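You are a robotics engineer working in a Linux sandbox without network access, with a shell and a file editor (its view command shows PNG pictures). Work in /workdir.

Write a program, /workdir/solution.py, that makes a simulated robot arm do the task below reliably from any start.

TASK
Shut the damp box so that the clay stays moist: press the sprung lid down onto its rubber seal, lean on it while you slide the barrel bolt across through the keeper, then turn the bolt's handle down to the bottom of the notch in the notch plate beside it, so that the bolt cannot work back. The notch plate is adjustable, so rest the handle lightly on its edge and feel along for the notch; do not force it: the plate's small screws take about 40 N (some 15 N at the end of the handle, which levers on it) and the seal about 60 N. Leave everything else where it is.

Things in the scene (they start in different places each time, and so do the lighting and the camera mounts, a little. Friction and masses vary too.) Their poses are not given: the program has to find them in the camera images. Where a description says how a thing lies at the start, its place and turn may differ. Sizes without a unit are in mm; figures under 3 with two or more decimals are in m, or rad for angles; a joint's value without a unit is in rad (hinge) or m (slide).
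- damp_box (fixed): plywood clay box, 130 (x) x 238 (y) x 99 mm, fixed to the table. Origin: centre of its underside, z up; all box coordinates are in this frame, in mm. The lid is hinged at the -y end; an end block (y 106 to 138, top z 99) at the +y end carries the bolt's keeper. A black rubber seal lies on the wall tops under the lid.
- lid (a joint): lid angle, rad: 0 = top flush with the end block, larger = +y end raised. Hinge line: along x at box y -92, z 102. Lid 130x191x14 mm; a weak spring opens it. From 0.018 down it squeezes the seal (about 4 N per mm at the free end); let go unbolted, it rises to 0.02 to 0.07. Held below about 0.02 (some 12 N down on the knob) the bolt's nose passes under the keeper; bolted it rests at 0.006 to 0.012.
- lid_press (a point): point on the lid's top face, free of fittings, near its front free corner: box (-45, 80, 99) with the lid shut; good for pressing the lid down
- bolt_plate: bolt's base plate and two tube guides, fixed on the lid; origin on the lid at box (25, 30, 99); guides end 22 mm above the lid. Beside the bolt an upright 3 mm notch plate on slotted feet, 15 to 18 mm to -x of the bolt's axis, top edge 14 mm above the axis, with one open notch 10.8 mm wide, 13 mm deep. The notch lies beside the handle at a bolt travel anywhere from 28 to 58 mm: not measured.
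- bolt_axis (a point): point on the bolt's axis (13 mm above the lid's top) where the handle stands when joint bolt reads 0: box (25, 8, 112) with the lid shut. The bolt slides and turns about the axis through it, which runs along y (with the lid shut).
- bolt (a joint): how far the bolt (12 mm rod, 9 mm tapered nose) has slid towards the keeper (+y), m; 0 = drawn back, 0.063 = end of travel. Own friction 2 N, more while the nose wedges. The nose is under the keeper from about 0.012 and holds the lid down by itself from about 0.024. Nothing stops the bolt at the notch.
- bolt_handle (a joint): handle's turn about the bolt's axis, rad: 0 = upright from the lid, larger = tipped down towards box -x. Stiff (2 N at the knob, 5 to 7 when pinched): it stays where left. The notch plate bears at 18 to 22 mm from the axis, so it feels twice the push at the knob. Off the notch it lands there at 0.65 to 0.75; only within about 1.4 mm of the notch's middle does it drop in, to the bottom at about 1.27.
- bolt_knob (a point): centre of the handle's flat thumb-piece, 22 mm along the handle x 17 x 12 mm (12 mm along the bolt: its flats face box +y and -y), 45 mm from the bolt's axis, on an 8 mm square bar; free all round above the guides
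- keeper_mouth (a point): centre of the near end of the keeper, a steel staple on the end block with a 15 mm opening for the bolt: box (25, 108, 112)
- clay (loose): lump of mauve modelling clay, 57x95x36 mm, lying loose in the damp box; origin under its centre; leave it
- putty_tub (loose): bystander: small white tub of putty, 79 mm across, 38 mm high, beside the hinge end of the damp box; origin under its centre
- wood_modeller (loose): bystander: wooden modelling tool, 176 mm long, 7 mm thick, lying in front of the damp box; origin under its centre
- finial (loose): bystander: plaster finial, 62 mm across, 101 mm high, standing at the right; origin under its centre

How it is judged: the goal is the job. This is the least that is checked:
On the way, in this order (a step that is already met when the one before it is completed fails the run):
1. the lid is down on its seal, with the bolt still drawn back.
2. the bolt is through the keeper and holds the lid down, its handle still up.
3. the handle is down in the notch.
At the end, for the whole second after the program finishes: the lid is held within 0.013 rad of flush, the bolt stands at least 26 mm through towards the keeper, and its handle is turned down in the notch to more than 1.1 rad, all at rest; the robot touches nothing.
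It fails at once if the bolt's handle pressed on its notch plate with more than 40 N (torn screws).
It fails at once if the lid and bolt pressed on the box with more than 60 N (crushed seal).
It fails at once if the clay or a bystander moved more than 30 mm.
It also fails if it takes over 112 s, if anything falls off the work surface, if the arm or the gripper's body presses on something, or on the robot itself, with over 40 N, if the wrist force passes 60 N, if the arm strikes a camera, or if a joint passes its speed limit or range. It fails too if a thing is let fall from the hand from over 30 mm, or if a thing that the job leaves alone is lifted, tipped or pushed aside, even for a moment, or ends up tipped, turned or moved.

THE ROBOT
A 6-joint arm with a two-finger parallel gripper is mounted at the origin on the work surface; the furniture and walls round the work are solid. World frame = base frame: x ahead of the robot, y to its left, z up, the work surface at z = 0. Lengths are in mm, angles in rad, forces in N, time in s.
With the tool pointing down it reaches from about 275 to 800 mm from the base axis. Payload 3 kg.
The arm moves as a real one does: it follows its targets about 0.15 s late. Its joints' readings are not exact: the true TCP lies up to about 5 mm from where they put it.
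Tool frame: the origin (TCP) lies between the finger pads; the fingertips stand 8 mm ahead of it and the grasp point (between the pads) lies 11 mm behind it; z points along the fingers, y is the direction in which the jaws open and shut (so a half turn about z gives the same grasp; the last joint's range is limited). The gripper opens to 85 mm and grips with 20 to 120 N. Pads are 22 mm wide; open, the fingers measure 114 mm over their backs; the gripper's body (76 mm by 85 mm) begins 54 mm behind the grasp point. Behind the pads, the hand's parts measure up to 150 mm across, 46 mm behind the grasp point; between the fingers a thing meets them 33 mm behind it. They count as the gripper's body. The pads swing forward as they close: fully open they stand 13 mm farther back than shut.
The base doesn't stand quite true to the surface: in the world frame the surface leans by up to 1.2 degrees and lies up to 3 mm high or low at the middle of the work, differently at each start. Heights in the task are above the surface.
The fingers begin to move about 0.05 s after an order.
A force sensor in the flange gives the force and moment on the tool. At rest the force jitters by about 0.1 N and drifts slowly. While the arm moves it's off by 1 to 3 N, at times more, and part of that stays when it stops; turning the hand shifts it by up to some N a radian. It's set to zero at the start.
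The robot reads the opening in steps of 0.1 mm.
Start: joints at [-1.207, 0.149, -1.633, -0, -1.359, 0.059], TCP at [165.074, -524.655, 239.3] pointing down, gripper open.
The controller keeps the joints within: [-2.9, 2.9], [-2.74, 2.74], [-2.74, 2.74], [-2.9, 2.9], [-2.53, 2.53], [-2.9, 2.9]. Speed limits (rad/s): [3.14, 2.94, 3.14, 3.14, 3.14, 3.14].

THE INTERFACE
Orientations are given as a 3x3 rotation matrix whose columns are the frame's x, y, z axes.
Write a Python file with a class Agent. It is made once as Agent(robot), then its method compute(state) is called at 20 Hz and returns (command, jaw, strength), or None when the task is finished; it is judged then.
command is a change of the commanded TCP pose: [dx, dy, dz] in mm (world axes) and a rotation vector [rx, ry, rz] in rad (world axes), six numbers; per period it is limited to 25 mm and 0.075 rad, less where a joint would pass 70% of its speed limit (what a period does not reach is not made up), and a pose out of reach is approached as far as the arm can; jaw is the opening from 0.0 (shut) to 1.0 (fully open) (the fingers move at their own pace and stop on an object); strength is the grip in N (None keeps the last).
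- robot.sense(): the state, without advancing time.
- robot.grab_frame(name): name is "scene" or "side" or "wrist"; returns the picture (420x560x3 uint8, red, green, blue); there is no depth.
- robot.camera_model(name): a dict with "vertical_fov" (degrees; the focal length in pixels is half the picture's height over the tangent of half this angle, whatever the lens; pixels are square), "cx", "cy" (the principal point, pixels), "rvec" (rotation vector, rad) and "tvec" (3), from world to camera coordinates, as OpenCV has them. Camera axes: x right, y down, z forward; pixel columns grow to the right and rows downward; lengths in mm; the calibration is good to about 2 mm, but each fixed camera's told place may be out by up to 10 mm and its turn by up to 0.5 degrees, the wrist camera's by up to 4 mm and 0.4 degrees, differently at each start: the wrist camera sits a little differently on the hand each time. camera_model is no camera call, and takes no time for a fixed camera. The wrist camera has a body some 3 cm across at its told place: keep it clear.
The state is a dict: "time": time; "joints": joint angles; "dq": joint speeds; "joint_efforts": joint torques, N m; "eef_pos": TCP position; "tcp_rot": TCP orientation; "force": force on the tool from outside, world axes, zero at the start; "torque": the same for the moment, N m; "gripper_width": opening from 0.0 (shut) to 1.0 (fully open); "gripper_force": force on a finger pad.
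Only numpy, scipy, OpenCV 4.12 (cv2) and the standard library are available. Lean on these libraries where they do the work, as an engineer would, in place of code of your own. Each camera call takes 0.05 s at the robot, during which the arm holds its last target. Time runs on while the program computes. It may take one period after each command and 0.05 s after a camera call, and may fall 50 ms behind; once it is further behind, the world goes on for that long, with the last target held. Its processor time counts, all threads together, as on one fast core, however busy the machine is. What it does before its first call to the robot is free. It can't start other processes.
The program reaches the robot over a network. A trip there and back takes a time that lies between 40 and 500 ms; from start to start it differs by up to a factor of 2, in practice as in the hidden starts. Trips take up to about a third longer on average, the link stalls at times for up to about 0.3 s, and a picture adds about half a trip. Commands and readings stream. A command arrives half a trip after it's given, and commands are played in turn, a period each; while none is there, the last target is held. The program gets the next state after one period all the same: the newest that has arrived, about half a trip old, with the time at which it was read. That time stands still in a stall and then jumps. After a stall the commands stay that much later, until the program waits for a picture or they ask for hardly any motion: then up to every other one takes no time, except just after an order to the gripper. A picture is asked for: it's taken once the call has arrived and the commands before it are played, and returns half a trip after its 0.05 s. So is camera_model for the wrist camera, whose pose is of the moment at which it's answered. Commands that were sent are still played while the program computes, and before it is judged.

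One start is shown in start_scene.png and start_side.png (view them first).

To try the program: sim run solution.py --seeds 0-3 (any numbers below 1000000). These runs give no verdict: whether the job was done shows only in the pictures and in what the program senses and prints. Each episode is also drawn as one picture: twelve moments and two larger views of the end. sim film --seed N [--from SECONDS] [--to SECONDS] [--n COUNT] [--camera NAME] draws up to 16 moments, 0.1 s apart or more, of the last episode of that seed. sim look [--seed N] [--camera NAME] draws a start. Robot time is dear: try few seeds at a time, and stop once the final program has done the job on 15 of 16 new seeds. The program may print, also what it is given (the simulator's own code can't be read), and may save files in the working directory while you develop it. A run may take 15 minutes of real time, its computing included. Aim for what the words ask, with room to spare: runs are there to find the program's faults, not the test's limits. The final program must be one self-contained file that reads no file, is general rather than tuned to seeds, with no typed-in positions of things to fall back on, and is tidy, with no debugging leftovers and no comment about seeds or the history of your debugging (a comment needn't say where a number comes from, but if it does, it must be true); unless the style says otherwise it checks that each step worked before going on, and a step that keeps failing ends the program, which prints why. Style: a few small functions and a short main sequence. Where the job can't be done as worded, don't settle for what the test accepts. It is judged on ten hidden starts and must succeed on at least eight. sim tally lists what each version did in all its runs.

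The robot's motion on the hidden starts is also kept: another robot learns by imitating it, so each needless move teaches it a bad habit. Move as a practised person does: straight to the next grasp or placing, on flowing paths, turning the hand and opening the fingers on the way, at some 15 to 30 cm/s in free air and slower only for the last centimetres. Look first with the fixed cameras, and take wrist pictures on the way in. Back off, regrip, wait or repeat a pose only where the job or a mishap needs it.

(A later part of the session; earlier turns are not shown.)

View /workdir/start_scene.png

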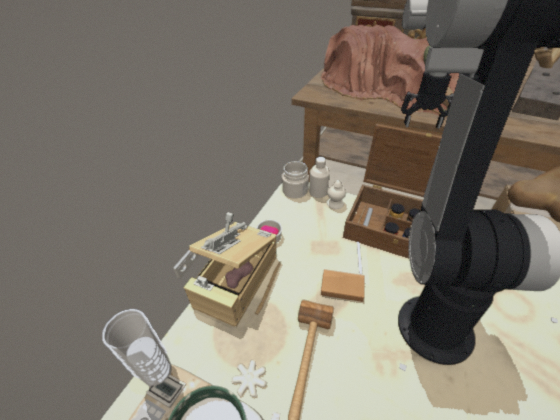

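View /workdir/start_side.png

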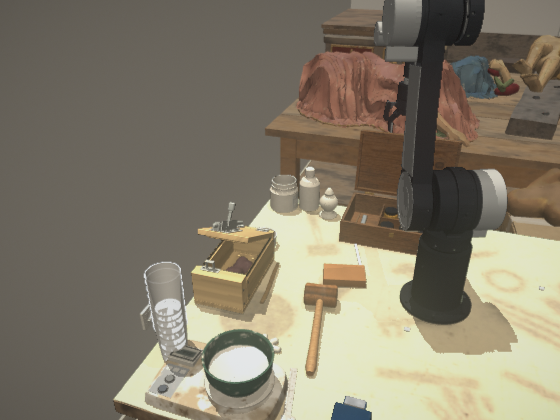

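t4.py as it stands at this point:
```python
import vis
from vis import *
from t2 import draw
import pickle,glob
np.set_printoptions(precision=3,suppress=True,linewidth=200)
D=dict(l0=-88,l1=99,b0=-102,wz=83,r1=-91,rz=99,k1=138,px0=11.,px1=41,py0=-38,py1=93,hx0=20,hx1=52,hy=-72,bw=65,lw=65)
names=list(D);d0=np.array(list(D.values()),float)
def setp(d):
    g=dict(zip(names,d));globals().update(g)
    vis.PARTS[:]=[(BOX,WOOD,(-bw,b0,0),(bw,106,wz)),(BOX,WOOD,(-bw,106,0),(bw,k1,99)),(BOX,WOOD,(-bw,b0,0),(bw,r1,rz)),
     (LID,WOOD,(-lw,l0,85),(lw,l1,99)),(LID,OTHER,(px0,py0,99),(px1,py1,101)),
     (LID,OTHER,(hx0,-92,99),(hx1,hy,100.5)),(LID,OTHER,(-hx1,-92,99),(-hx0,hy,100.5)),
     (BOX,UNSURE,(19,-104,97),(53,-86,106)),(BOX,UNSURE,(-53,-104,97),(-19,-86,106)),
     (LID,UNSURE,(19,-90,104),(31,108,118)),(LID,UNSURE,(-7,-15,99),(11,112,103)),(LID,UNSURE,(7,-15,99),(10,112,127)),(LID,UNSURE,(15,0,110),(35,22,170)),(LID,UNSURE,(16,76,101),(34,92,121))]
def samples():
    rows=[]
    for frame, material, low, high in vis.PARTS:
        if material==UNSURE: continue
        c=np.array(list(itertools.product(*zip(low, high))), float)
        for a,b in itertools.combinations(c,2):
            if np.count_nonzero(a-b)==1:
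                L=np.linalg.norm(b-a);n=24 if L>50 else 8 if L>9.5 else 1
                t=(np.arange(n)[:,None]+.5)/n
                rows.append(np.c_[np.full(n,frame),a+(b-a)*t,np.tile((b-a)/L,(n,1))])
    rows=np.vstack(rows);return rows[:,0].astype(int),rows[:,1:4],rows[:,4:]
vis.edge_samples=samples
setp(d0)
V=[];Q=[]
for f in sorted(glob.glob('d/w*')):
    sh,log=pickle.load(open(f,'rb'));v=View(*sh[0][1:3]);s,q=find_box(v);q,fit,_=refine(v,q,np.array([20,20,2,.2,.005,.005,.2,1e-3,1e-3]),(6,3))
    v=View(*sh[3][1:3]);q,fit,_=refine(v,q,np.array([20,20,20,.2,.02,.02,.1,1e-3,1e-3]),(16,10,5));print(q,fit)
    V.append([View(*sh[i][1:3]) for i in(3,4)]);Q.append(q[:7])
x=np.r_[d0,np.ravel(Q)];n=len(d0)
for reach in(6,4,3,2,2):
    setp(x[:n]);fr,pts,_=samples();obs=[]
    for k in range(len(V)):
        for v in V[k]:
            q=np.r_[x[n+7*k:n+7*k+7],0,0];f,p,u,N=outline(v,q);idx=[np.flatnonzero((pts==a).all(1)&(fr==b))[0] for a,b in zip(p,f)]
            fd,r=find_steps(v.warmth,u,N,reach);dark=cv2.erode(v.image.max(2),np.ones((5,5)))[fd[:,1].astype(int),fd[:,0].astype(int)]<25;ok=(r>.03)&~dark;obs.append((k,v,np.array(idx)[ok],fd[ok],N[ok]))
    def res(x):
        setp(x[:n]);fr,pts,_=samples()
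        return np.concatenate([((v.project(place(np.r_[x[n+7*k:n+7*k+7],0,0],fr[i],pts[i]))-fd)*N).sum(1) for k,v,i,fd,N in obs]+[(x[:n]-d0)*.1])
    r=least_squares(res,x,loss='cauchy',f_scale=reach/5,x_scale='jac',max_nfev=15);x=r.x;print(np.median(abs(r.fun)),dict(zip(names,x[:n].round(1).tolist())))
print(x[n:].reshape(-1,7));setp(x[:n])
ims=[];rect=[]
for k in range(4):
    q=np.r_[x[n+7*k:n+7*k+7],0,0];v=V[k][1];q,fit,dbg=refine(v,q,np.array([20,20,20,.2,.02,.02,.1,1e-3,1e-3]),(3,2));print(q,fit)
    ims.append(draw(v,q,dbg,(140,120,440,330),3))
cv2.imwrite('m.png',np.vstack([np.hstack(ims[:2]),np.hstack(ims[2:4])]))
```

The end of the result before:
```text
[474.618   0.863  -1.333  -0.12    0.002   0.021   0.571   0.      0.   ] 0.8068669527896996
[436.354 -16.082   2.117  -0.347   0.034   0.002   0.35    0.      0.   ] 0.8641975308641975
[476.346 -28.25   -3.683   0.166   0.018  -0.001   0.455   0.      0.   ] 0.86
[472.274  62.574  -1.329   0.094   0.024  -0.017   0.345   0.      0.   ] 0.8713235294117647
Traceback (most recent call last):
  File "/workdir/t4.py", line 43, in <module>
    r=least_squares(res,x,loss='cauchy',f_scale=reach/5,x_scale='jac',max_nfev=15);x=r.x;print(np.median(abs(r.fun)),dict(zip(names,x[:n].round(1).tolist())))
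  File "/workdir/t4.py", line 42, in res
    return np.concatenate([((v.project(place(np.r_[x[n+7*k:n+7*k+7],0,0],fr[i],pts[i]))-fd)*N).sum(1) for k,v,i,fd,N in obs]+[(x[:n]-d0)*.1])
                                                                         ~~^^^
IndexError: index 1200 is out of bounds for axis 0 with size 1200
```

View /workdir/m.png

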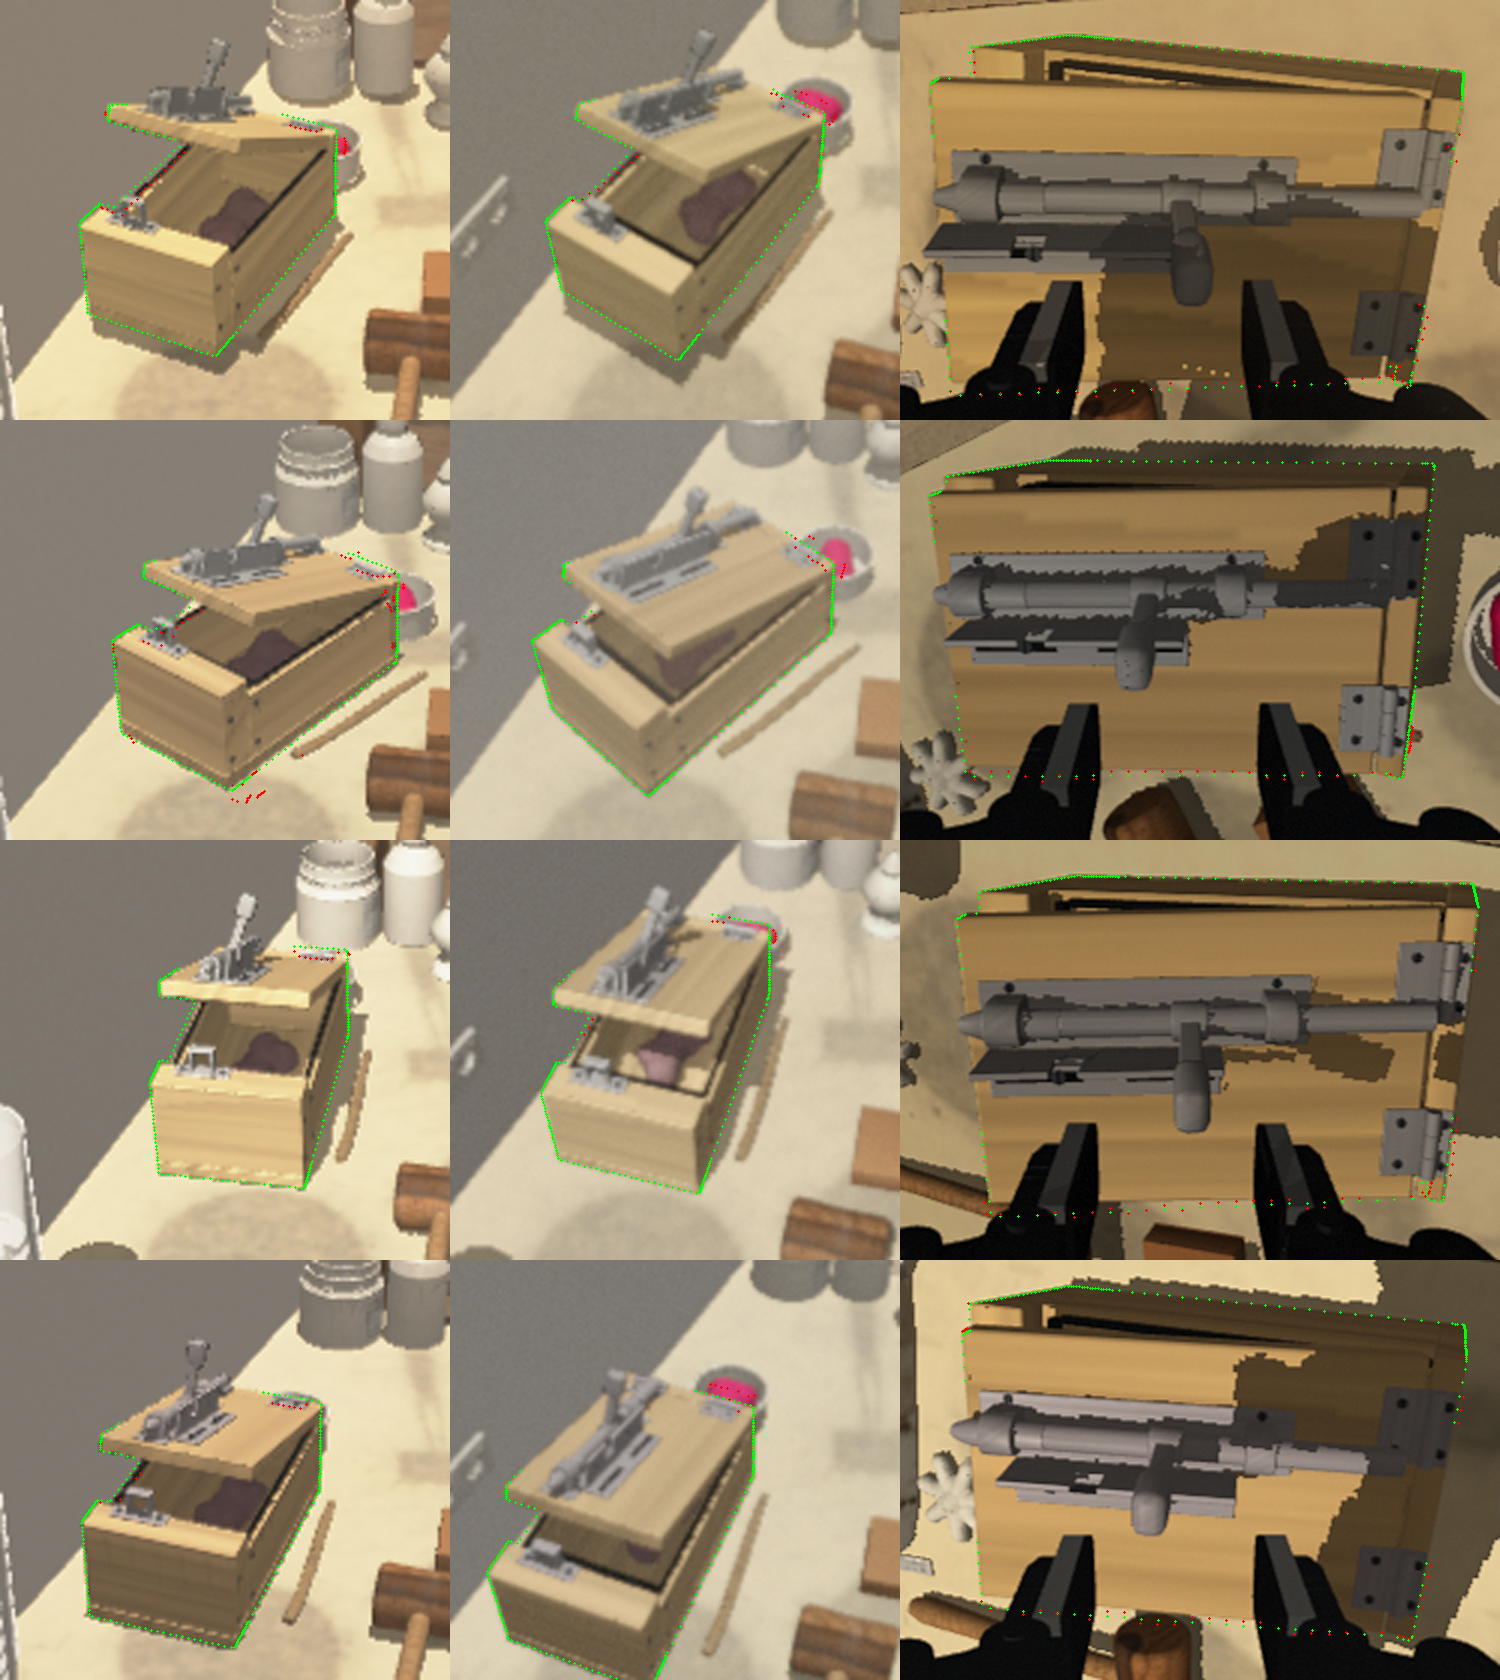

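```bash
cd /workdir; python3 - <<'E'
s=open('t4.py').read()
s=s.replace("    rows=[]\n    for frame, material, low, high in vis.PARTS:","    rows=[]\n    for ip,(frame, material, low, high) in enumerate(vis.PARTS):")
s=s.replace("n=24 if L>50 else 8 if L>9.5 else 1","n=NN.setdefault((ip,int(np.flatnonzero(a-b)[0])),int(np.clip(L/4,1,40)))").replace("def samples","NN={}\ndef samples")
open('t4.py','w').write(s)
E
OMP_NUM_THREADS=1 python3 t4.py
```

View /workdir/m.png

```text
[474.511   1.061  -4.349  -0.125   0.013   0.002   0.473   0.      0.   ] 0.7916666666666666
[436.949 -16.231   5.448  -0.347   0.042  -0.013   0.254   0.      0.   ] 0.8090277777777778
[476.302 -28.237  -4.452   0.166   0.015  -0.003   0.457   0.      0.   ] 0.8188405797101449
[472.531  62.759  -2.108   0.093   0.027  -0.035   0.273   0.      0.   ] 0.8728323699421965
0.2675448622396264 {'l0': -82.9, 'l1': 102.8, 'b0': -96.2, 'wz': 86.3, 'r1': -84.8, 'rz': 101.9, 'k1': 140.3, 'px0': 10.6, 'px1': 38.5, 'py0': -34.6, 'py1': 96.3, 'hx0': 19.9, 'hx1': 50.9, 'hy': -68.1, 'bw': 62.2, 'lw': 62.9}
0.22709402470728138 {'l0': -82.4, 'l1': 102.4, 'b0': -95.5, 'wz': 86.6, 'r1': -84.3, 'rz': 102.4, 'k1': 140.2, 'px0': 10.5, 'px1': 38.2, 'py0': -34.6, 'py1': 96.0, 'hx0': 19.8, 'hx1': 50.7, 'hy': -67.9, 'bw': 61.9, 'lw': 62.7}
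0.2033276659769251 {'l0': -83.6, 'l1': 101.1, 'b0': -96.5, 'wz': 86.1, 'r1': -85.4, 'rz': 101.9, 'k1': 139.3, 'px0': 10.5, 'px1': 38.2, 'py0': -35.9, 'py1': 94.7, 'hx0': 19.8, 'hx1': 50.6, 'hy': -69.2, 'bw': 62.0, 'lw': 62.7}
0.18755083992030488 {'l0': -84.6, 'l1': 100.3, 'b0': -97.3, 'wz': 85.2, 'r1': -86.4, 'rz': 101.4, 'k1': 137.5, 'px0': 10.5, 'px1': 38.2, 'py0': -36.8, 'py1': 93.8, 'hx0': 19.9, 'hx1': 50.6, 'hy': -70.1, 'bw': 62.2, 'lw': 62.8}
0.19385084294560737 {'l0': -85.0, 'l1': 100.0, 'b0': -97.7, 'wz': 85.0, 'r1': -86.7, 'rz': 101.2, 'k1': 137.0, 'px0': 10.5, 'px1': 38.3, 'py0': -37.2, 'py1': 93.6, 'hx0': 19.9, 'hx1': 50.7, 'hy': -70.5, 'bw': 62.2, 'lw': 62.8}
[[477.395  -3.937   5.381  -0.121  -0.002   0.013   0.488]
 [437.655 -21.927   9.67   -0.347   0.019  -0.002   0.302]
 [480.088 -31.9     3.483   0.166   0.007  -0.008   0.39 ]
 [475.825  58.533   5.398   0.096   0.007  -0.021   0.3  ]]
[477.051  -3.91    5.018  -0.121  -0.003   0.014   0.489   0.      0.   ] 0.9124087591240876
[437.366 -21.868   9.01   -0.348   0.019  -0.001   0.304   0.      0.   ] 0.942652329749104
[479.879 -31.59    3.791   0.166   0.01   -0.008   0.385   0.      0.   ] 0.927797833935018
[475.448  58.565   4.933   0.095   0.007  -0.02    0.302   0.      0.   ] 0.927007299270073
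```

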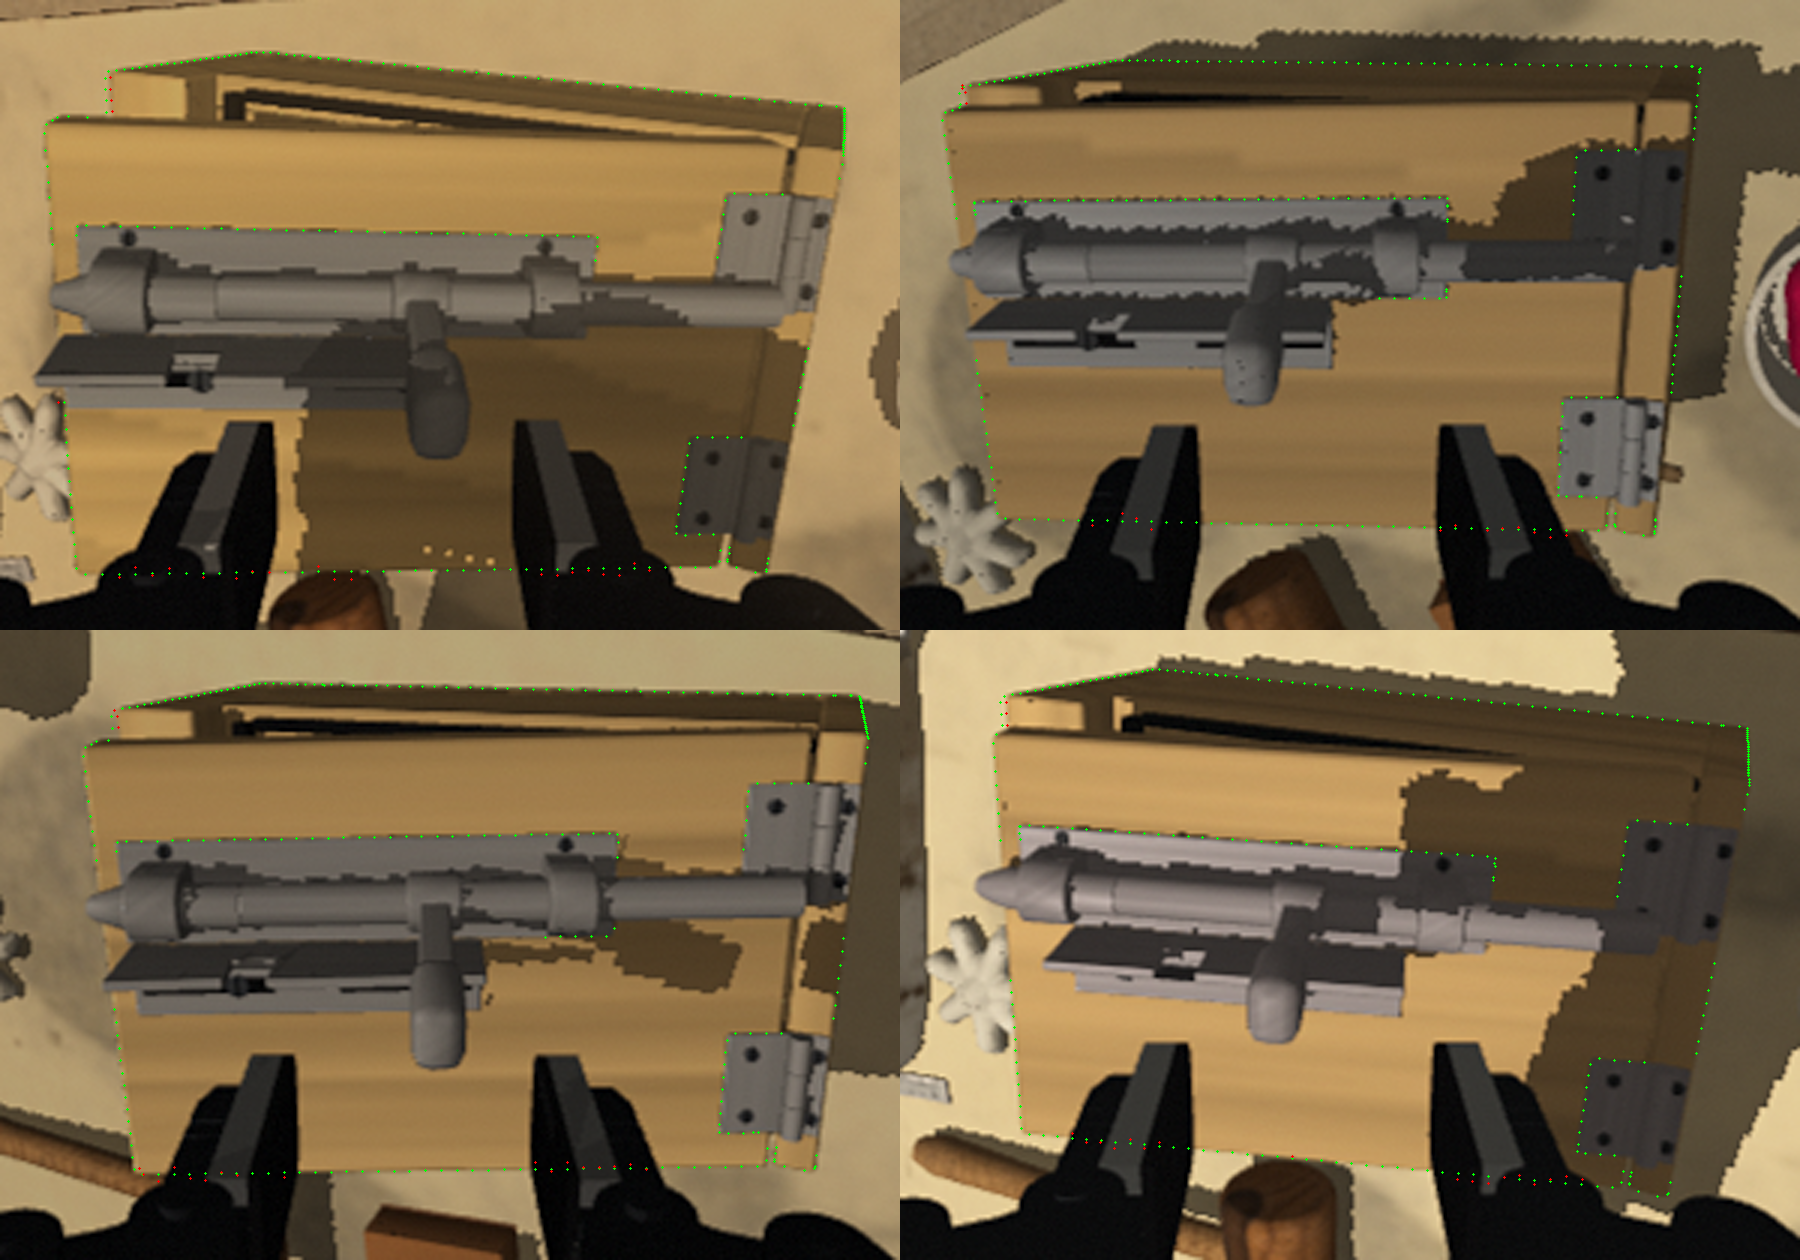

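```bash
cd /workdir; python3 - <<'E'
s=open('t4.py').read()
s=s.replace("D=dict(l0=-88,l1=99,b0=-102,wz=83,r1=-91,rz=99,k1=138,px0=11.,px1=41,py0=-38,py1=93,hx0=20,hx1=52,hy=-72,bw=65,lw=65)","D=dict(l0=-91.2,l1=99,b0=-104,wz=83,r1=-93,rz=99,k1=138,px0=11.,px1=39.5,py0=-42,py1=93,hx0=20.5,hx1=52.5,hy=-76,bw=64.5,lw=64.6)\nW=np.array([10 if k in('l0','lw') else .1 for k in D])")
s=s.replace("(x[:n]-d0)*.1","(x[:n]-d0)*W*10")
s=s.replace("V.append([View(*sh[i][1:3]) for i in(3,4)]);Q.append(q[:7])","V+=[[View(*sh[i][1:3])] for i in(3,4)];Q+=[q[:7]]*2")
s=s.replace("for k in range(4):","for k in (1,3,5,7):").replace("V[k][1]","V[k][0]").replace("(6,4,3,2,2)","(8,6,4,3,2,2)")
open('t4.py','w').write(s)
E
OMP_NUM_THREADS=1 python3 t4.py
```

```text
[475.629   2.674   0.601  -0.12    0.001   0.012   0.485   0.      0.   ] 0.936026936026936
[428.015 -36.257 -15.218  -0.341  -0.198   0.01    0.524   0.      0.   ] 0.6288951841359773
[476.66  -26.224  -1.798   0.167   0.012  -0.008   0.387   0.      0.   ] 0.9487179487179487
[472.359  64.411  -3.072   0.095   0.004  -0.022   0.315   0.      0.   ] 0.9399293286219081
0.1273216716595542 {'l0': -91.2, 'l1': 99.4, 'b0': -103.6, 'wz': 83.0, 'r1': -92.4, 'rz': 98.5, 'k1': 134.4, 'px0': 10.3, 'px1': 39.1, 'py0': -41.5, 'py1': 92.9, 'hx0': 20.7, 'hx1': 52.0, 'hy': -76.0, 'bw': 64.5, 'lw': 64.6}
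0.11398855340883439 {'l0': -91.2, 'l1': 99.5, 'b0': -103.6, 'wz': 83.2, 'r1': -92.3, 'rz': 98.1, 'k1': 134.0, 'px0': 10.5, 'px1': 39.2, 'py0': -41.6, 'py1': 93.0, 'hx0': 20.7, 'hx1': 52.1, 'hy': -76.0, 'bw': 64.7, 'lw': 64.6}
0.10880900872662694 {'l0': -91.2, 'l1': 99.6, 'b0': -103.7, 'wz': 83.0, 'r1': -92.3, 'rz': 97.8, 'k1': 133.9, 'px0': 10.5, 'px1': 39.2, 'py0': -41.7, 'py1': 93.1, 'hx0': 20.6, 'hx1': 52.1, 'hy': -76.1, 'bw': 64.9, 'lw': 64.6}
0.10753672489586372 {'l0': -91.2, 'l1': 99.6, 'b0': -103.8, 'wz': 83.1, 'r1': -92.4, 'rz': 97.6, 'k1': 133.8, 'px0': 10.5, 'px1': 39.3, 'py0': -41.7, 'py1': 93.1, 'hx0': 20.6, 'hx1': 52.1, 'hy': -76.2, 'bw': 64.9, 'lw': 64.6}
0.09872422758196568 {'l0': -91.2, 'l1': 99.6, 'b0': -103.9, 'wz': 83.0, 'r1': -92.5, 'rz': 97.5, 'k1': 133.9, 'px0': 10.6, 'px1': 39.3, 'py0': -41.7, 'py1': 93.1, 'hx0': 20.6, 'hx1': 52.1, 'hy': -76.2, 'bw': 65.0, 'lw': 64.6}
0.10151612207303698 {'l0': -91.2, 'l1': 99.6, 'b0': -103.9, 'wz': 83.0, 'r1': -92.5, 'rz': 97.5, 'k1': 133.9, 'px0': 10.6, 'px1': 39.3, 'py0': -41.7, 'py1': 93.1, 'hx0': 20.6, 'hx1': 52.1, 'hy': -76.1, 'bw': 65.0, 'lw': 64.6}
[[475.137   2.618  -0.444  -0.121   0.      0.016   0.491]
 [474.273   2.605  -0.416  -0.121   0.001   0.016   0.49 ]
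 [427.336 -36.424 -16.14   -0.34   -0.203   0.014   0.527]
 [425.692 -38.773 -17.426  -0.341  -0.222   0.015   0.547]
 [476.256 -26.404  -2.521   0.166   0.011  -0.005   0.388]
 [475.549 -26.122  -1.988   0.166   0.013  -0.005   0.384]
 [472.269  64.446  -1.518   0.095   0.006  -0.02    0.301]
 [471.387  64.297  -1.073   0.095   0.01   -0.019   0.3  ]]
[474.316   2.648  -0.242  -0.121   0.001   0.016   0.488   0.      0.   ] 0.9283154121863799
[426.195 -38.503 -17.044  -0.343  -0.218   0.012   0.543   0.      0.   ] 0.5074183976261127
[475.569 -26.083  -1.819   0.166   0.014  -0.005   0.383   0.      0.   ] 0.9438596491228071
[471.381  64.293  -1.091   0.095   0.01   -0.019   0.3     0.      0.   ] 0.9333333333333333
```

```bash
cd /workdir; cat > head.py <<'E'
"""Shut the damp box: pinch the bolt's knob, swing the lid down by it, lean on the seal, slide the
bolt through the keeper, rest the handle on the notch plate, feel for the notch and turn it home.

Units: mm, rad, N, s. A pose of the box is a vector of nine numbers: its place (3), its yaw, its
lean about x and y, and the joints lid, bolt and handle.
"""
import itertools

import cv2
import numpy as np
from scipy.optimize import least_squares
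from scipy.spatial.transform import Rotation

X, Y, Z = np.eye(3)
PERIOD = 0.05

# The box, in its own frame with the lid shut and the bolt drawn back.
HINGE = np.array([0., -92, 102])
BOLT_AXIS = np.array([25., 8, 112])
HANDLE_LENGTH = 45.
LID, BOLT, HANDLE = 6, 7, 8                 # the joints' places in a pose
ON_BOX, ON_LID, ON_BOLT = range(3)
STEEL, WOOD, VAGUE = range(3)               # VAGUE: steel whose outline is not known well enough to fit
PARTS = [
    (ON_BOX, WOOD, (-65, -104, 0), (65, 106, 83)),
    (ON_BOX, WOOD, (-65, 106, 0), (65, 134, 99)),           # end block
    (ON_BOX, WOOD, (-65, -104, 0), (65, -92.5, 97.5)),      # hinge rail
    (ON_LID, WOOD, (-64.6, -91.2, 85), (64.6, 99.6, 99)),
    (ON_LID, STEEL, (10.6, -41.7, 99), (39.3, 93.1, 101)),  # base plate
    (ON_LID, STEEL, (20.6, -92, 99), (52.1, -76.1, 100.5)),  # hinge leaves
    (ON_LID, STEEL, (-52.1, -92, 99), (-20.6, -76.1, 100.5)),
    (ON_BOLT, STEEL, (18.5, 2.5, 147), (31.5, 13.5, 166)),  # knob
    (ON_BOX, VAGUE, (20, -105, 97), (53, -88, 106)),        # hinge knuckles
    (ON_BOX, VAGUE, (-53, -105, 97), (-20, -88, 106)),
    (ON_BOX, VAGUE, (8, 106, 99), (42, 130, 112)),          # keeper
    (ON_LID, VAGUE, (19, -92, 104), (31, 106, 118)),        # rod
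    (ON_LID, VAGUE, (16, 76, 101), (34, 92, 121)),          # front guide
    (ON_LID, VAGUE, (-10, -18, 99), (11, 108, 102)),        # notch plate and its feet
    (ON_LID, VAGUE, (7, -18, 99), (10, 108, 126)),
]
FIXED_SPREAD = np.array([20, 20, 2, .2, .005, .005, .2, .1, .01])   # how far a fit may leave its guess
WRIST_SPREAD = np.array([10, 10, 10, .05, .008, .008, .03, 4, .1])
FINGERTIP = np.array([11., 0, 6])           # the pads' corner nearest the wrist camera, jaws at APPROACH_JAW
FULL_OPENING = 85.


class Failure(Exception):
    """A step did not work."""


def require(condition, reason):
    if not condition:
        raise Failure(reason)


def turn(rotation_vector):
    return Rotation.from_rotvec(rotation_vector).as_matrix()


def frames(pose):
    """Rotation and shift that carry the parts on the box, the lid and the bolt into the world."""
    box = turn(Z * pose[3]) @ turn([pose[4], pose[5], 0])
    lid = box @ turn(X * pose[LID])
    bolt = lid @ turn(-Y * pose[HANDLE])
    lid_at = pose[:3] + (box - lid) @ HINGE
    return (box, pose[:3]), (lid, lid_at), (bolt, lid_at + (lid - bolt) @ BOLT_AXIS + lid @ Y * pose[BOLT])


def place(pose, carriers, points):
    rotations, shifts = map(np.array, zip(*frames(pose)))
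    return np.einsum("nij,nj->ni", rotations[carriers], points) + shifts[carriers]


# ---------------------------------------------------------------- seeing

def corners(low, high):
    return np.array(list(itertools.product(*zip(low, high))), float)


def sample_edges():
    """Points along the parts' edges: what carries each, where it is and which way its edge runs."""
    rows = []
    for carrier, material, low, high in PARTS:
        for a, b in itertools.combinations(corners(low, high), 2):
            if material != VAGUE and np.count_nonzero(b - a) == 1:
                length = np.linalg.norm(b - a)
                count = int(length / (1.5 if carrier == ON_BOLT else 4))
                rows += [(carrier, *(a + (b - a) * (i + .5) / count), *(b - a) / length) for i in range(count)]
    rows = np.array(rows)
    return rows[:, 0].astype(int), rows[:, 1:4], rows[:, 4:]


EDGES = sample_edges()


class View:
    """A picture and its camera. Warmth, log(red / blue), is high on plywood and blind to shadows."""

    def __init__(self, robot, name):
        picture = robot.grab_frame(name)
        model = robot.camera_model(name)
        self.focal = len(picture) / 2 / np.tan(np.radians(model["vertical_fov"]) / 2)
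        self.centre = np.array([model["cx"], model["cy"]])
        self.rotation = turn(model["rvec"])
        self.eye = -self.rotation.T @ model["tvec"]
        log = np.log(picture.astype(np.float32) + 6)
        self.warmth = cv2.GaussianBlur(log[..., 0] - log[..., 2], (0, 0), .7)

    def project(self, points):
        seen = (points - self.eye) @ self.rotation.T
        return seen[..., :2] / seen[..., 2:] * self.focal + self.centre

    def rays(self, pixels):
        flat = (pixels - self.centre) / self.focal
        return np.concatenate([flat, np.ones_like(flat[..., :1])], -1) @ self.rotation

    def find_edges(self, pixels, normals, reach):
        """Where warmth rises most steeply along each normal, and whether it does so clearly."""
        offsets = np.arange(-reach - .5, reach + .6, .5)
        lines = np.float32(pixels[:, None] + normals[:, None] * offsets[:, None])
        values = cv2.remap(self.warmth, lines, None, cv2.INTER_LINEAR, borderMode=cv2.BORDER_REPLICATE)
        rise, offsets = np.maximum(values[:, 2:] - values[:, :-2], 0), offsets[1:-1]
        peak = offsets[(rise * (1 - .5 * (offsets / reach) ** 2)).argmax(1)]
        weights = rise ** 2 * (abs(offsets - peak[:, None]) <= 1.5) + 1e-12
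        return pixels + normals * (weights @ offsets / weights.sum(1))[:, None], rise.max(1) > .03


def materials_at(view, pose, pixels):
    """What the model shows at these pixels; the background counts as steel, being cooler than wood."""
    rays, carriers = view.rays(pixels), frames(pose)
    depth, shown = np.full(len(rays), np.inf), np.full(len(rays), STEEL)
    for carrier, material, low, high in PARTS:
        rotation, shift = carriers[carrier]
        ends = (np.array([low, high]) - (view.eye - shift) @ rotation)[:, None] / (rays @ rotation + 1e-12)
        near = ends.min(0).max(1)
        hit = (near < ends.max(0).min(1)) & (near < depth)
        depth[hit], shown[hit] = near[hit], material
    return shown


def outline(view, pose):
    """The edge points that have wood on one side only, with normals that point into the wood."""
    carriers, points, along = EDGES
    pixels = view.project(place(pose, carriers, points))
    normals = (view.project(place(pose, carriers, points + along)) - pixels)[:, ::-1] * [1, -1]
    normals /= np.linalg.norm(normals, axis=1, keepdims=True)
    ahead, behind, far_ahead, far_behind = (
        materials_at(view, pose, pixels + normals * offset) for offset in (.1, -.1, 2.5, -2.5))
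    keep = (ahead + behind == WOOD) & (ahead == far_ahead) & (behind == far_behind)
    return carriers[keep], points[keep], pixels[keep], (normals * (ahead - behind)[:, None])[keep]


def fit_outline(view, guess, spread, reaches):
    """Refine a pose on the picture's edges. Returns the share of the outline that fits, and the pose."""
    pose = guess
    for reach in reaches:
        carriers, points, pixels, normals = outline(view, pose)
        found, clear = view.find_edges(pixels, normals, reach)

        def misfit(trial):
            return ((view.project(place(trial, carriers, points)) - found) * normals).sum(1)

        def cost(trial):
            errors = misfit(trial)[clear]
            return np.r_[2 * errors / np.hypot(1, 4 * errors / reach), (trial - guess) / spread]

        pose = least_squares(cost, pose, x_scale=spread, max_nfev=6).x
    return np.mean(clear & (abs(misfit(pose)) < 1)), pose


def match_sketch(view, pose, leeway=np.inf):
    """Slide a sketch of the box over the picture. Returns the best likeness and the pose shifted there."""
    carriers = frames(pose)
    hulls = [view.project(corners(low, high) @ carriers[on][0].T + carriers[on][1]) / 2 for on, _, low, high in PARTS]
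    origin = np.floor(np.vstack(hulls).min(0)) - 5
    sketch = np.zeros(np.int32(np.vstack(hulls).max(0) - origin + 6)[::-1], np.float32)
    for hull, (_, material, _, _) in zip(hulls, PARTS):
        cv2.fillConvexPoly(sketch, cv2.convexHull(np.int32((hull - origin) * 8)), 1 if material == WOOD else -.3, shift=3)
    likeness = cv2.matchTemplate(cv2.pyrDown(view.warmth), sketch, cv2.TM_CCOEFF_NORMED)
    rows, columns = np.indices(likeness.shape)
    _, best, _, at = cv2.minMaxLoc(likeness, np.uint8(np.hypot(columns - origin[0], rows - origin[1]) < leeway / 2))
    middle = pose[:3] + 90 * Z
    ray = view.rays(view.project(middle) + 2 * (at - origin))
    return best, np.r_[view.eye + ray * (middle - view.eye)[2] / ray[2] - 90 * Z, pose[3:]]


def search_table(view):
    """Search a fixed camera's whole picture for the box, over its yaws and lid angles."""
    place_, yaw = np.array([500., 0, 0]), 0.    # mid-reach, only to give the first sketches their perspective
    for yaws, lids in ((np.linspace(-.8, .8, 9), (.25, .5)), (np.linspace(-.3, .3, 7), np.linspace(.1, .8, 6))):
        trials = (match_sketch(view, np.r_[place_, yaw + more, 0, 0, lid, 0, 0]) for more in yaws for lid in lids)
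        _, pose = max(trials, key=lambda trial: trial[0])
        place_, yaw = pose[:3], pose[3]
    return fit_outline(view, pose, FIXED_SPREAD, (6, 4, 3))


def mount_error(view, state):
    """How far the wrist camera is from its told place, judged by where it sees the fingertips."""
    half = state["gripper_width"] * FULL_OPENING / 2
    points, normals = [], []
    for side in (-1, 1):
        corner = FINGERTIP + side * half * Y
        points += [corner - X * d for d in np.linspace(3, 15, 8)] + [corner + side * Y * d for d in np.linspace(2, 5, 8)]
        normals += [(-side, 0.)] * 8 + [(0., -1)] * 8
    points, normals = np.array(points) @ state["tcp_rot"].T + state["eef_pos"], np.array(normals)
    error = np.zeros(3)
    for reach in (12, 4, 2):
        found, clear = view.find_edges(view.project(points - error), normals, reach)
        error = least_squares(
            lambda trial: np.r_[((view.project(points - trial) - found) * normals).sum(1)[clear], trial / 10],
            error, loss="soft_l1", f_scale=.3).x
    return error
E
cat > t5.py <<'E'
from head import *
import pickle,glob,time,sys
np.set_printoptions(precision=3,suppress=True,linewidth=200)
class Fake:
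    def __init__(s,sh):s.sh=sh
    def grab_frame(s,n):return s.sh[1]
    def camera_model(s,n):return s.sh[2]
def draw(sh,v,q,box,k):
    x0,y0,x1,y1=box
    im=cv2.resize(sh[1][y0:y1,x0:x1,::-1],None,fx=k,fy=k,interpolation=cv2.INTER_CUBIC)
    for p in outline(v,q)[2]: cv2.circle(im,tuple(np.int32((p-[x0,y0]+.5)*k)),1,(0,255,0),-1)
    return im
if __name__=='__main__':
  ims=[]
  for f in sorted(glob.glob('d/w*')):
    sh,log=pickle.load(open(f,'rb'))
    for i in(1,0):
        t=time.process_time();s,q0=search_table(View(Fake(sh[i]),''));print(sh[i][0],'%.2f'%s,q0,time.process_time()-t)
    for i in(3,4):
        t=time.process_time();v=View(Fake(sh[i]),'');e=mount_error(v,sh[i][5]);v.eye=v.eye+e
        m,q=match_sketch(v,q0,60);s,q=fit_outline(v,q,WRIST_SPREAD,(8,5,3,2));print('  %.2f %.2f'%(m,s),q,sh[i][5]['tcp_rot'].T@e,time.process_time()-t)
    ims.append(draw(sh[4],v,q,(140,120,440,330),3))
  cv2.imwrite('m.png',np.vstack([np.hstack(ims[:2]),np.hstack(ims[2:4])]))
E
OMP_NUM_THREADS=1 python3 t5.py
```

View /workdir/m.png

```text
side 0.86 [478.619 -13.016  -4.913  -0.125  -0.      0.005   0.475   0.      0.   ] 0.313097863
scene 0.91 [486.245  -5.392  -9.772  -0.12    0.001   0.      0.493   0.      0.   ] 0.20158370999999997
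  0.76 0.96 [479.44    2.186  -3.294  -0.121   0.002   0.015   0.488   0.      0.   ] [4.322 1.488 2.799] 0.08880787400000001
  0.60 0.90 [478.538   2.224  -3.538  -0.121   0.002   0.016   0.489  -1.707   0.178] [4.304 1.473 2.85 ] 0.149250624
side 0.83 [438.299 -15.411  -7.105  -0.344   0.014  -0.      0.295   0.      0.   ] 0.321408304
scene 0.93 [435.798 -26.36   -1.943  -0.362   0.005   0.      0.316   0.      0.   ] 0.20548548099999997
  0.80 0.97 [442.706 -12.435  -0.269  -0.347   0.019   0.002   0.307   0.      0.   ] [ 4.576 -2.448  3.896] 0.08358017600000012
  0.65 0.94 [442.042 -12.945   0.004  -0.348   0.018   0.003   0.308   0.      0.   ] [ 4.717 -2.444  3.67 ] 0.08662020199999998
side 0.98 [494.816 -24.785  -9.534   0.17    0.011  -0.008   0.384   0.      0.   ] 0.223350119
scene 0.95 [479.325 -22.274 -11.418   0.169   0.012  -0.007   0.387  -0.002  -0.   ] 0.23394533399999995
  0.80 0.95 [481.149 -22.776  -3.906   0.166   0.013  -0.005   0.386  -0.002  -0.   ] [ 5.411 -1.869  2.438] 0.0830555089999998
  0.63 0.91 [480.301 -22.419  -3.49    0.166   0.015  -0.005   0.383  -0.002  -0.   ] [ 5.286 -1.847  2.6  ] 0.08334066299999998
side 0.96 [480.096  48.564  -1.931   0.084  -0.001  -0.011   0.3     0.      0.   ] 0.28170070700000016
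scene 0.98 [479.916  60.409  -6.217   0.099   0.004  -0.021   0.3     0.001   0.01 ] 0.29414218299999995
  0.74 0.95 [473.838  67.842  -5.108   0.095   0.008  -0.019   0.302   0.001   0.01 ] [ 2.112 -1.347  4.474] 0.11567187000000034
  0.59 0.91 [473.137  67.594  -4.466   0.095   0.01   -0.019   0.299   2.938   0.124] [ 2.297 -1.333  4.15 ] 0.17465825599999985
```

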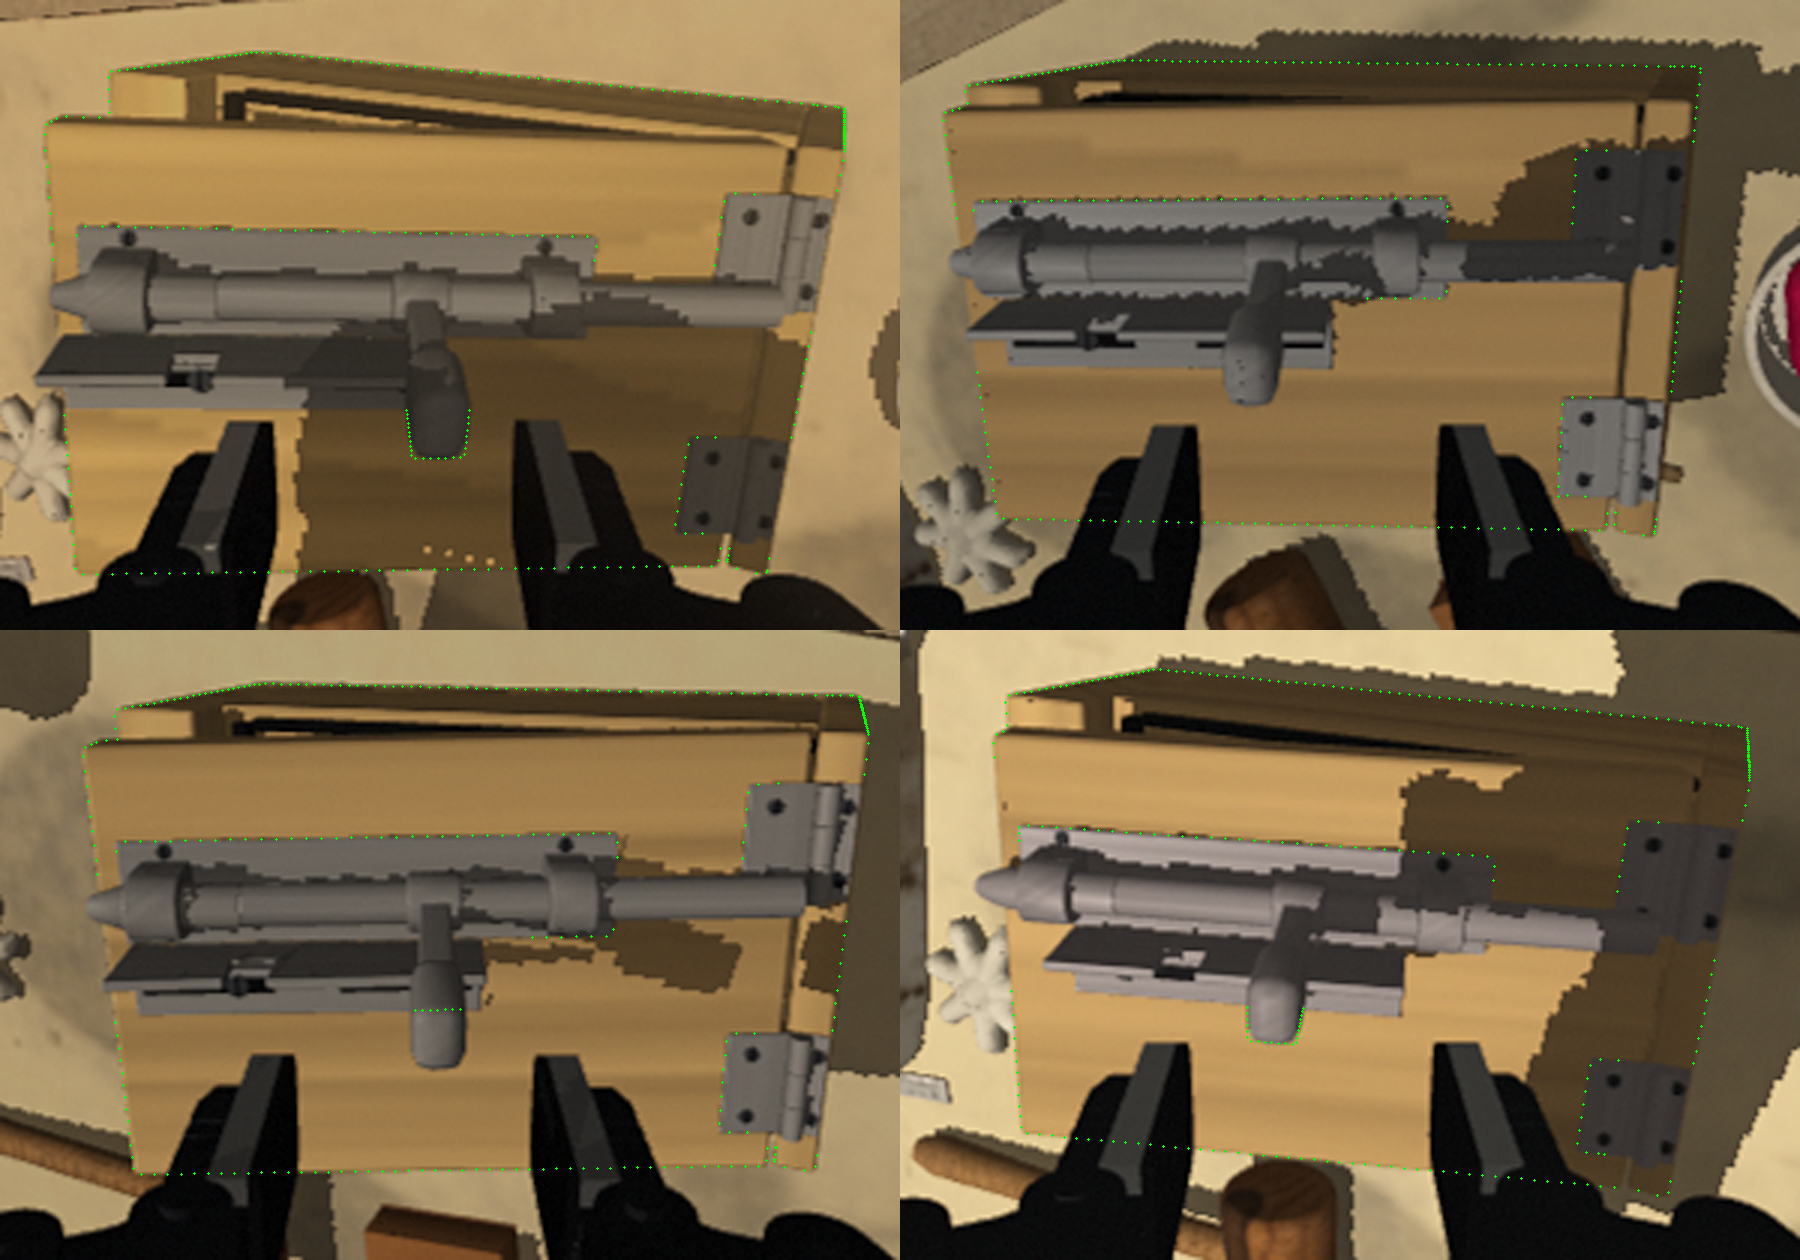

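```bash
cd /workdir; python3 - <<'E'
s=open('t4.py').read()
s=s.replace("l0=-91.2,l1=99,b0=-104,wz=83,r1=-93,rz=99,k1=138,px0=11.,px1=39.5,py0=-42,py1=93,hx0=20.5,hx1=52.5,hy=-76","l0=-87,l1=103.8,b0=-100,wz=83,r1=-88.5,rz=99,k1=138,px0=11.,px1=39.5,py0=-37.5,py1=97.4,hx0=20.5,hx1=52.5,hy=-72")
s=s.replace("(19,-104,97),(53,-86,106)","(19,-101,97),(53,-84,106)").replace("(-53,-104,97),(-19,-86,106)","(-53,-101,97),(-19,-84,106)").replace("(16,76,101),(34,92,121)","(16,80,101),(34,96,121)")
s=s.replace("q,fit,_=refine(v,q,np.array([20,20,20,.2,.02,.02,.1,1e-3,1e-3]),(16,10,5))","q=np.array(Q0.pop(0)+[0,0]);q[:3]-=turn(Z,q[3])@Y*4;q,fit,_=refine(v,q,np.array([20,20,20,.2,.02,.02,.1,1e-3,1e-3]),(8,5))")
s=s.replace("V=[];Q=[]","V=[];Q=[];Q0=[[475.1,2.6,-.4,-.121,0,.016,.49],[437,-16,3,-.347,.019,0,.307],[476.2,-26.4,-2.5,.166,.011,-.005,.388],[472.3,64.4,-1.5,.095,.006,-.02,.3]]")
open('t4.py','w').write(s)
E
OMP_NUM_THREADS=1 python3 t4.py | tail -14
python3 -c "
import cv2,numpy as np,pickle,glob
sh,log=pickle.load(open(sorted(glob.glob('d/w*'))[3],'rb'))
g=lambda im:(255*(im/255.)**.5).astype(np.uint8)
cv2.imwrite('m.png',np.vstack([cv2.resize(g(sh[i][1][230:400,120:440,::-1]),None,fx=4,fy=4,interpolation=cv2.INTER_CUBIC) for i in (2,3)]))"
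```

View /workdir/m.png

```text
0.08677357579095372 {'l0': -87.0, 'l1': 103.7, 'b0': -100.0, 'wz': 82.6, 'r1': -88.7, 'rz': 99.3, 'k1': 138.5, 'px0': 10.7, 'px1': 39.4, 'py0': -37.5, 'py1': 97.1, 'hx0': 20.5, 'hx1': 52.2, 'hy': -71.9, 'bw': 64.7, 'lw': 64.6}
0.08647911733539439 {'l0': -87.0, 'l1': 103.7, 'b0': -100.0, 'wz': 82.6, 'r1': -88.7, 'rz': 99.3, 'k1': 138.5, 'px0': 10.7, 'px1': 39.4, 'py0': -37.5, 'py1': 97.1, 'hx0': 20.5, 'hx1': 52.2, 'hy': -71.9, 'bw': 64.7, 'lw': 64.6}
[[474.723  -1.112  -2.113  -0.121   0.      0.015   0.49 ]
 [473.868  -1.236  -2.06   -0.121   0.      0.015   0.49 ]
 [435.915 -18.02    1.252  -0.347   0.019   0.001   0.305]
 [435.119 -18.426   1.334  -0.348   0.019   0.002   0.307]
 [477.038 -30.132  -3.898   0.166   0.012  -0.006   0.387]
 [476.287 -29.918  -3.6     0.166   0.013  -0.006   0.386]
 [472.761  60.663  -2.563   0.095   0.008  -0.02    0.301]
 [471.84   60.521  -2.29    0.095   0.011  -0.019   0.3  ]]
[473.867  -1.242  -2.069  -0.121   0.      0.015   0.49    0.      0.   ] 0.9280575539568345
[435.126 -18.419   1.336  -0.348   0.019   0.002   0.307   0.      0.   ] 0.9560439560439561
[476.29  -29.925  -3.572   0.166   0.013  -0.006   0.386   0.      0.   ] 0.9420289855072463
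[471.838  60.522  -2.308   0.095   0.011  -0.019   0.3     0.      0.   ] 0.9316546762589928
```

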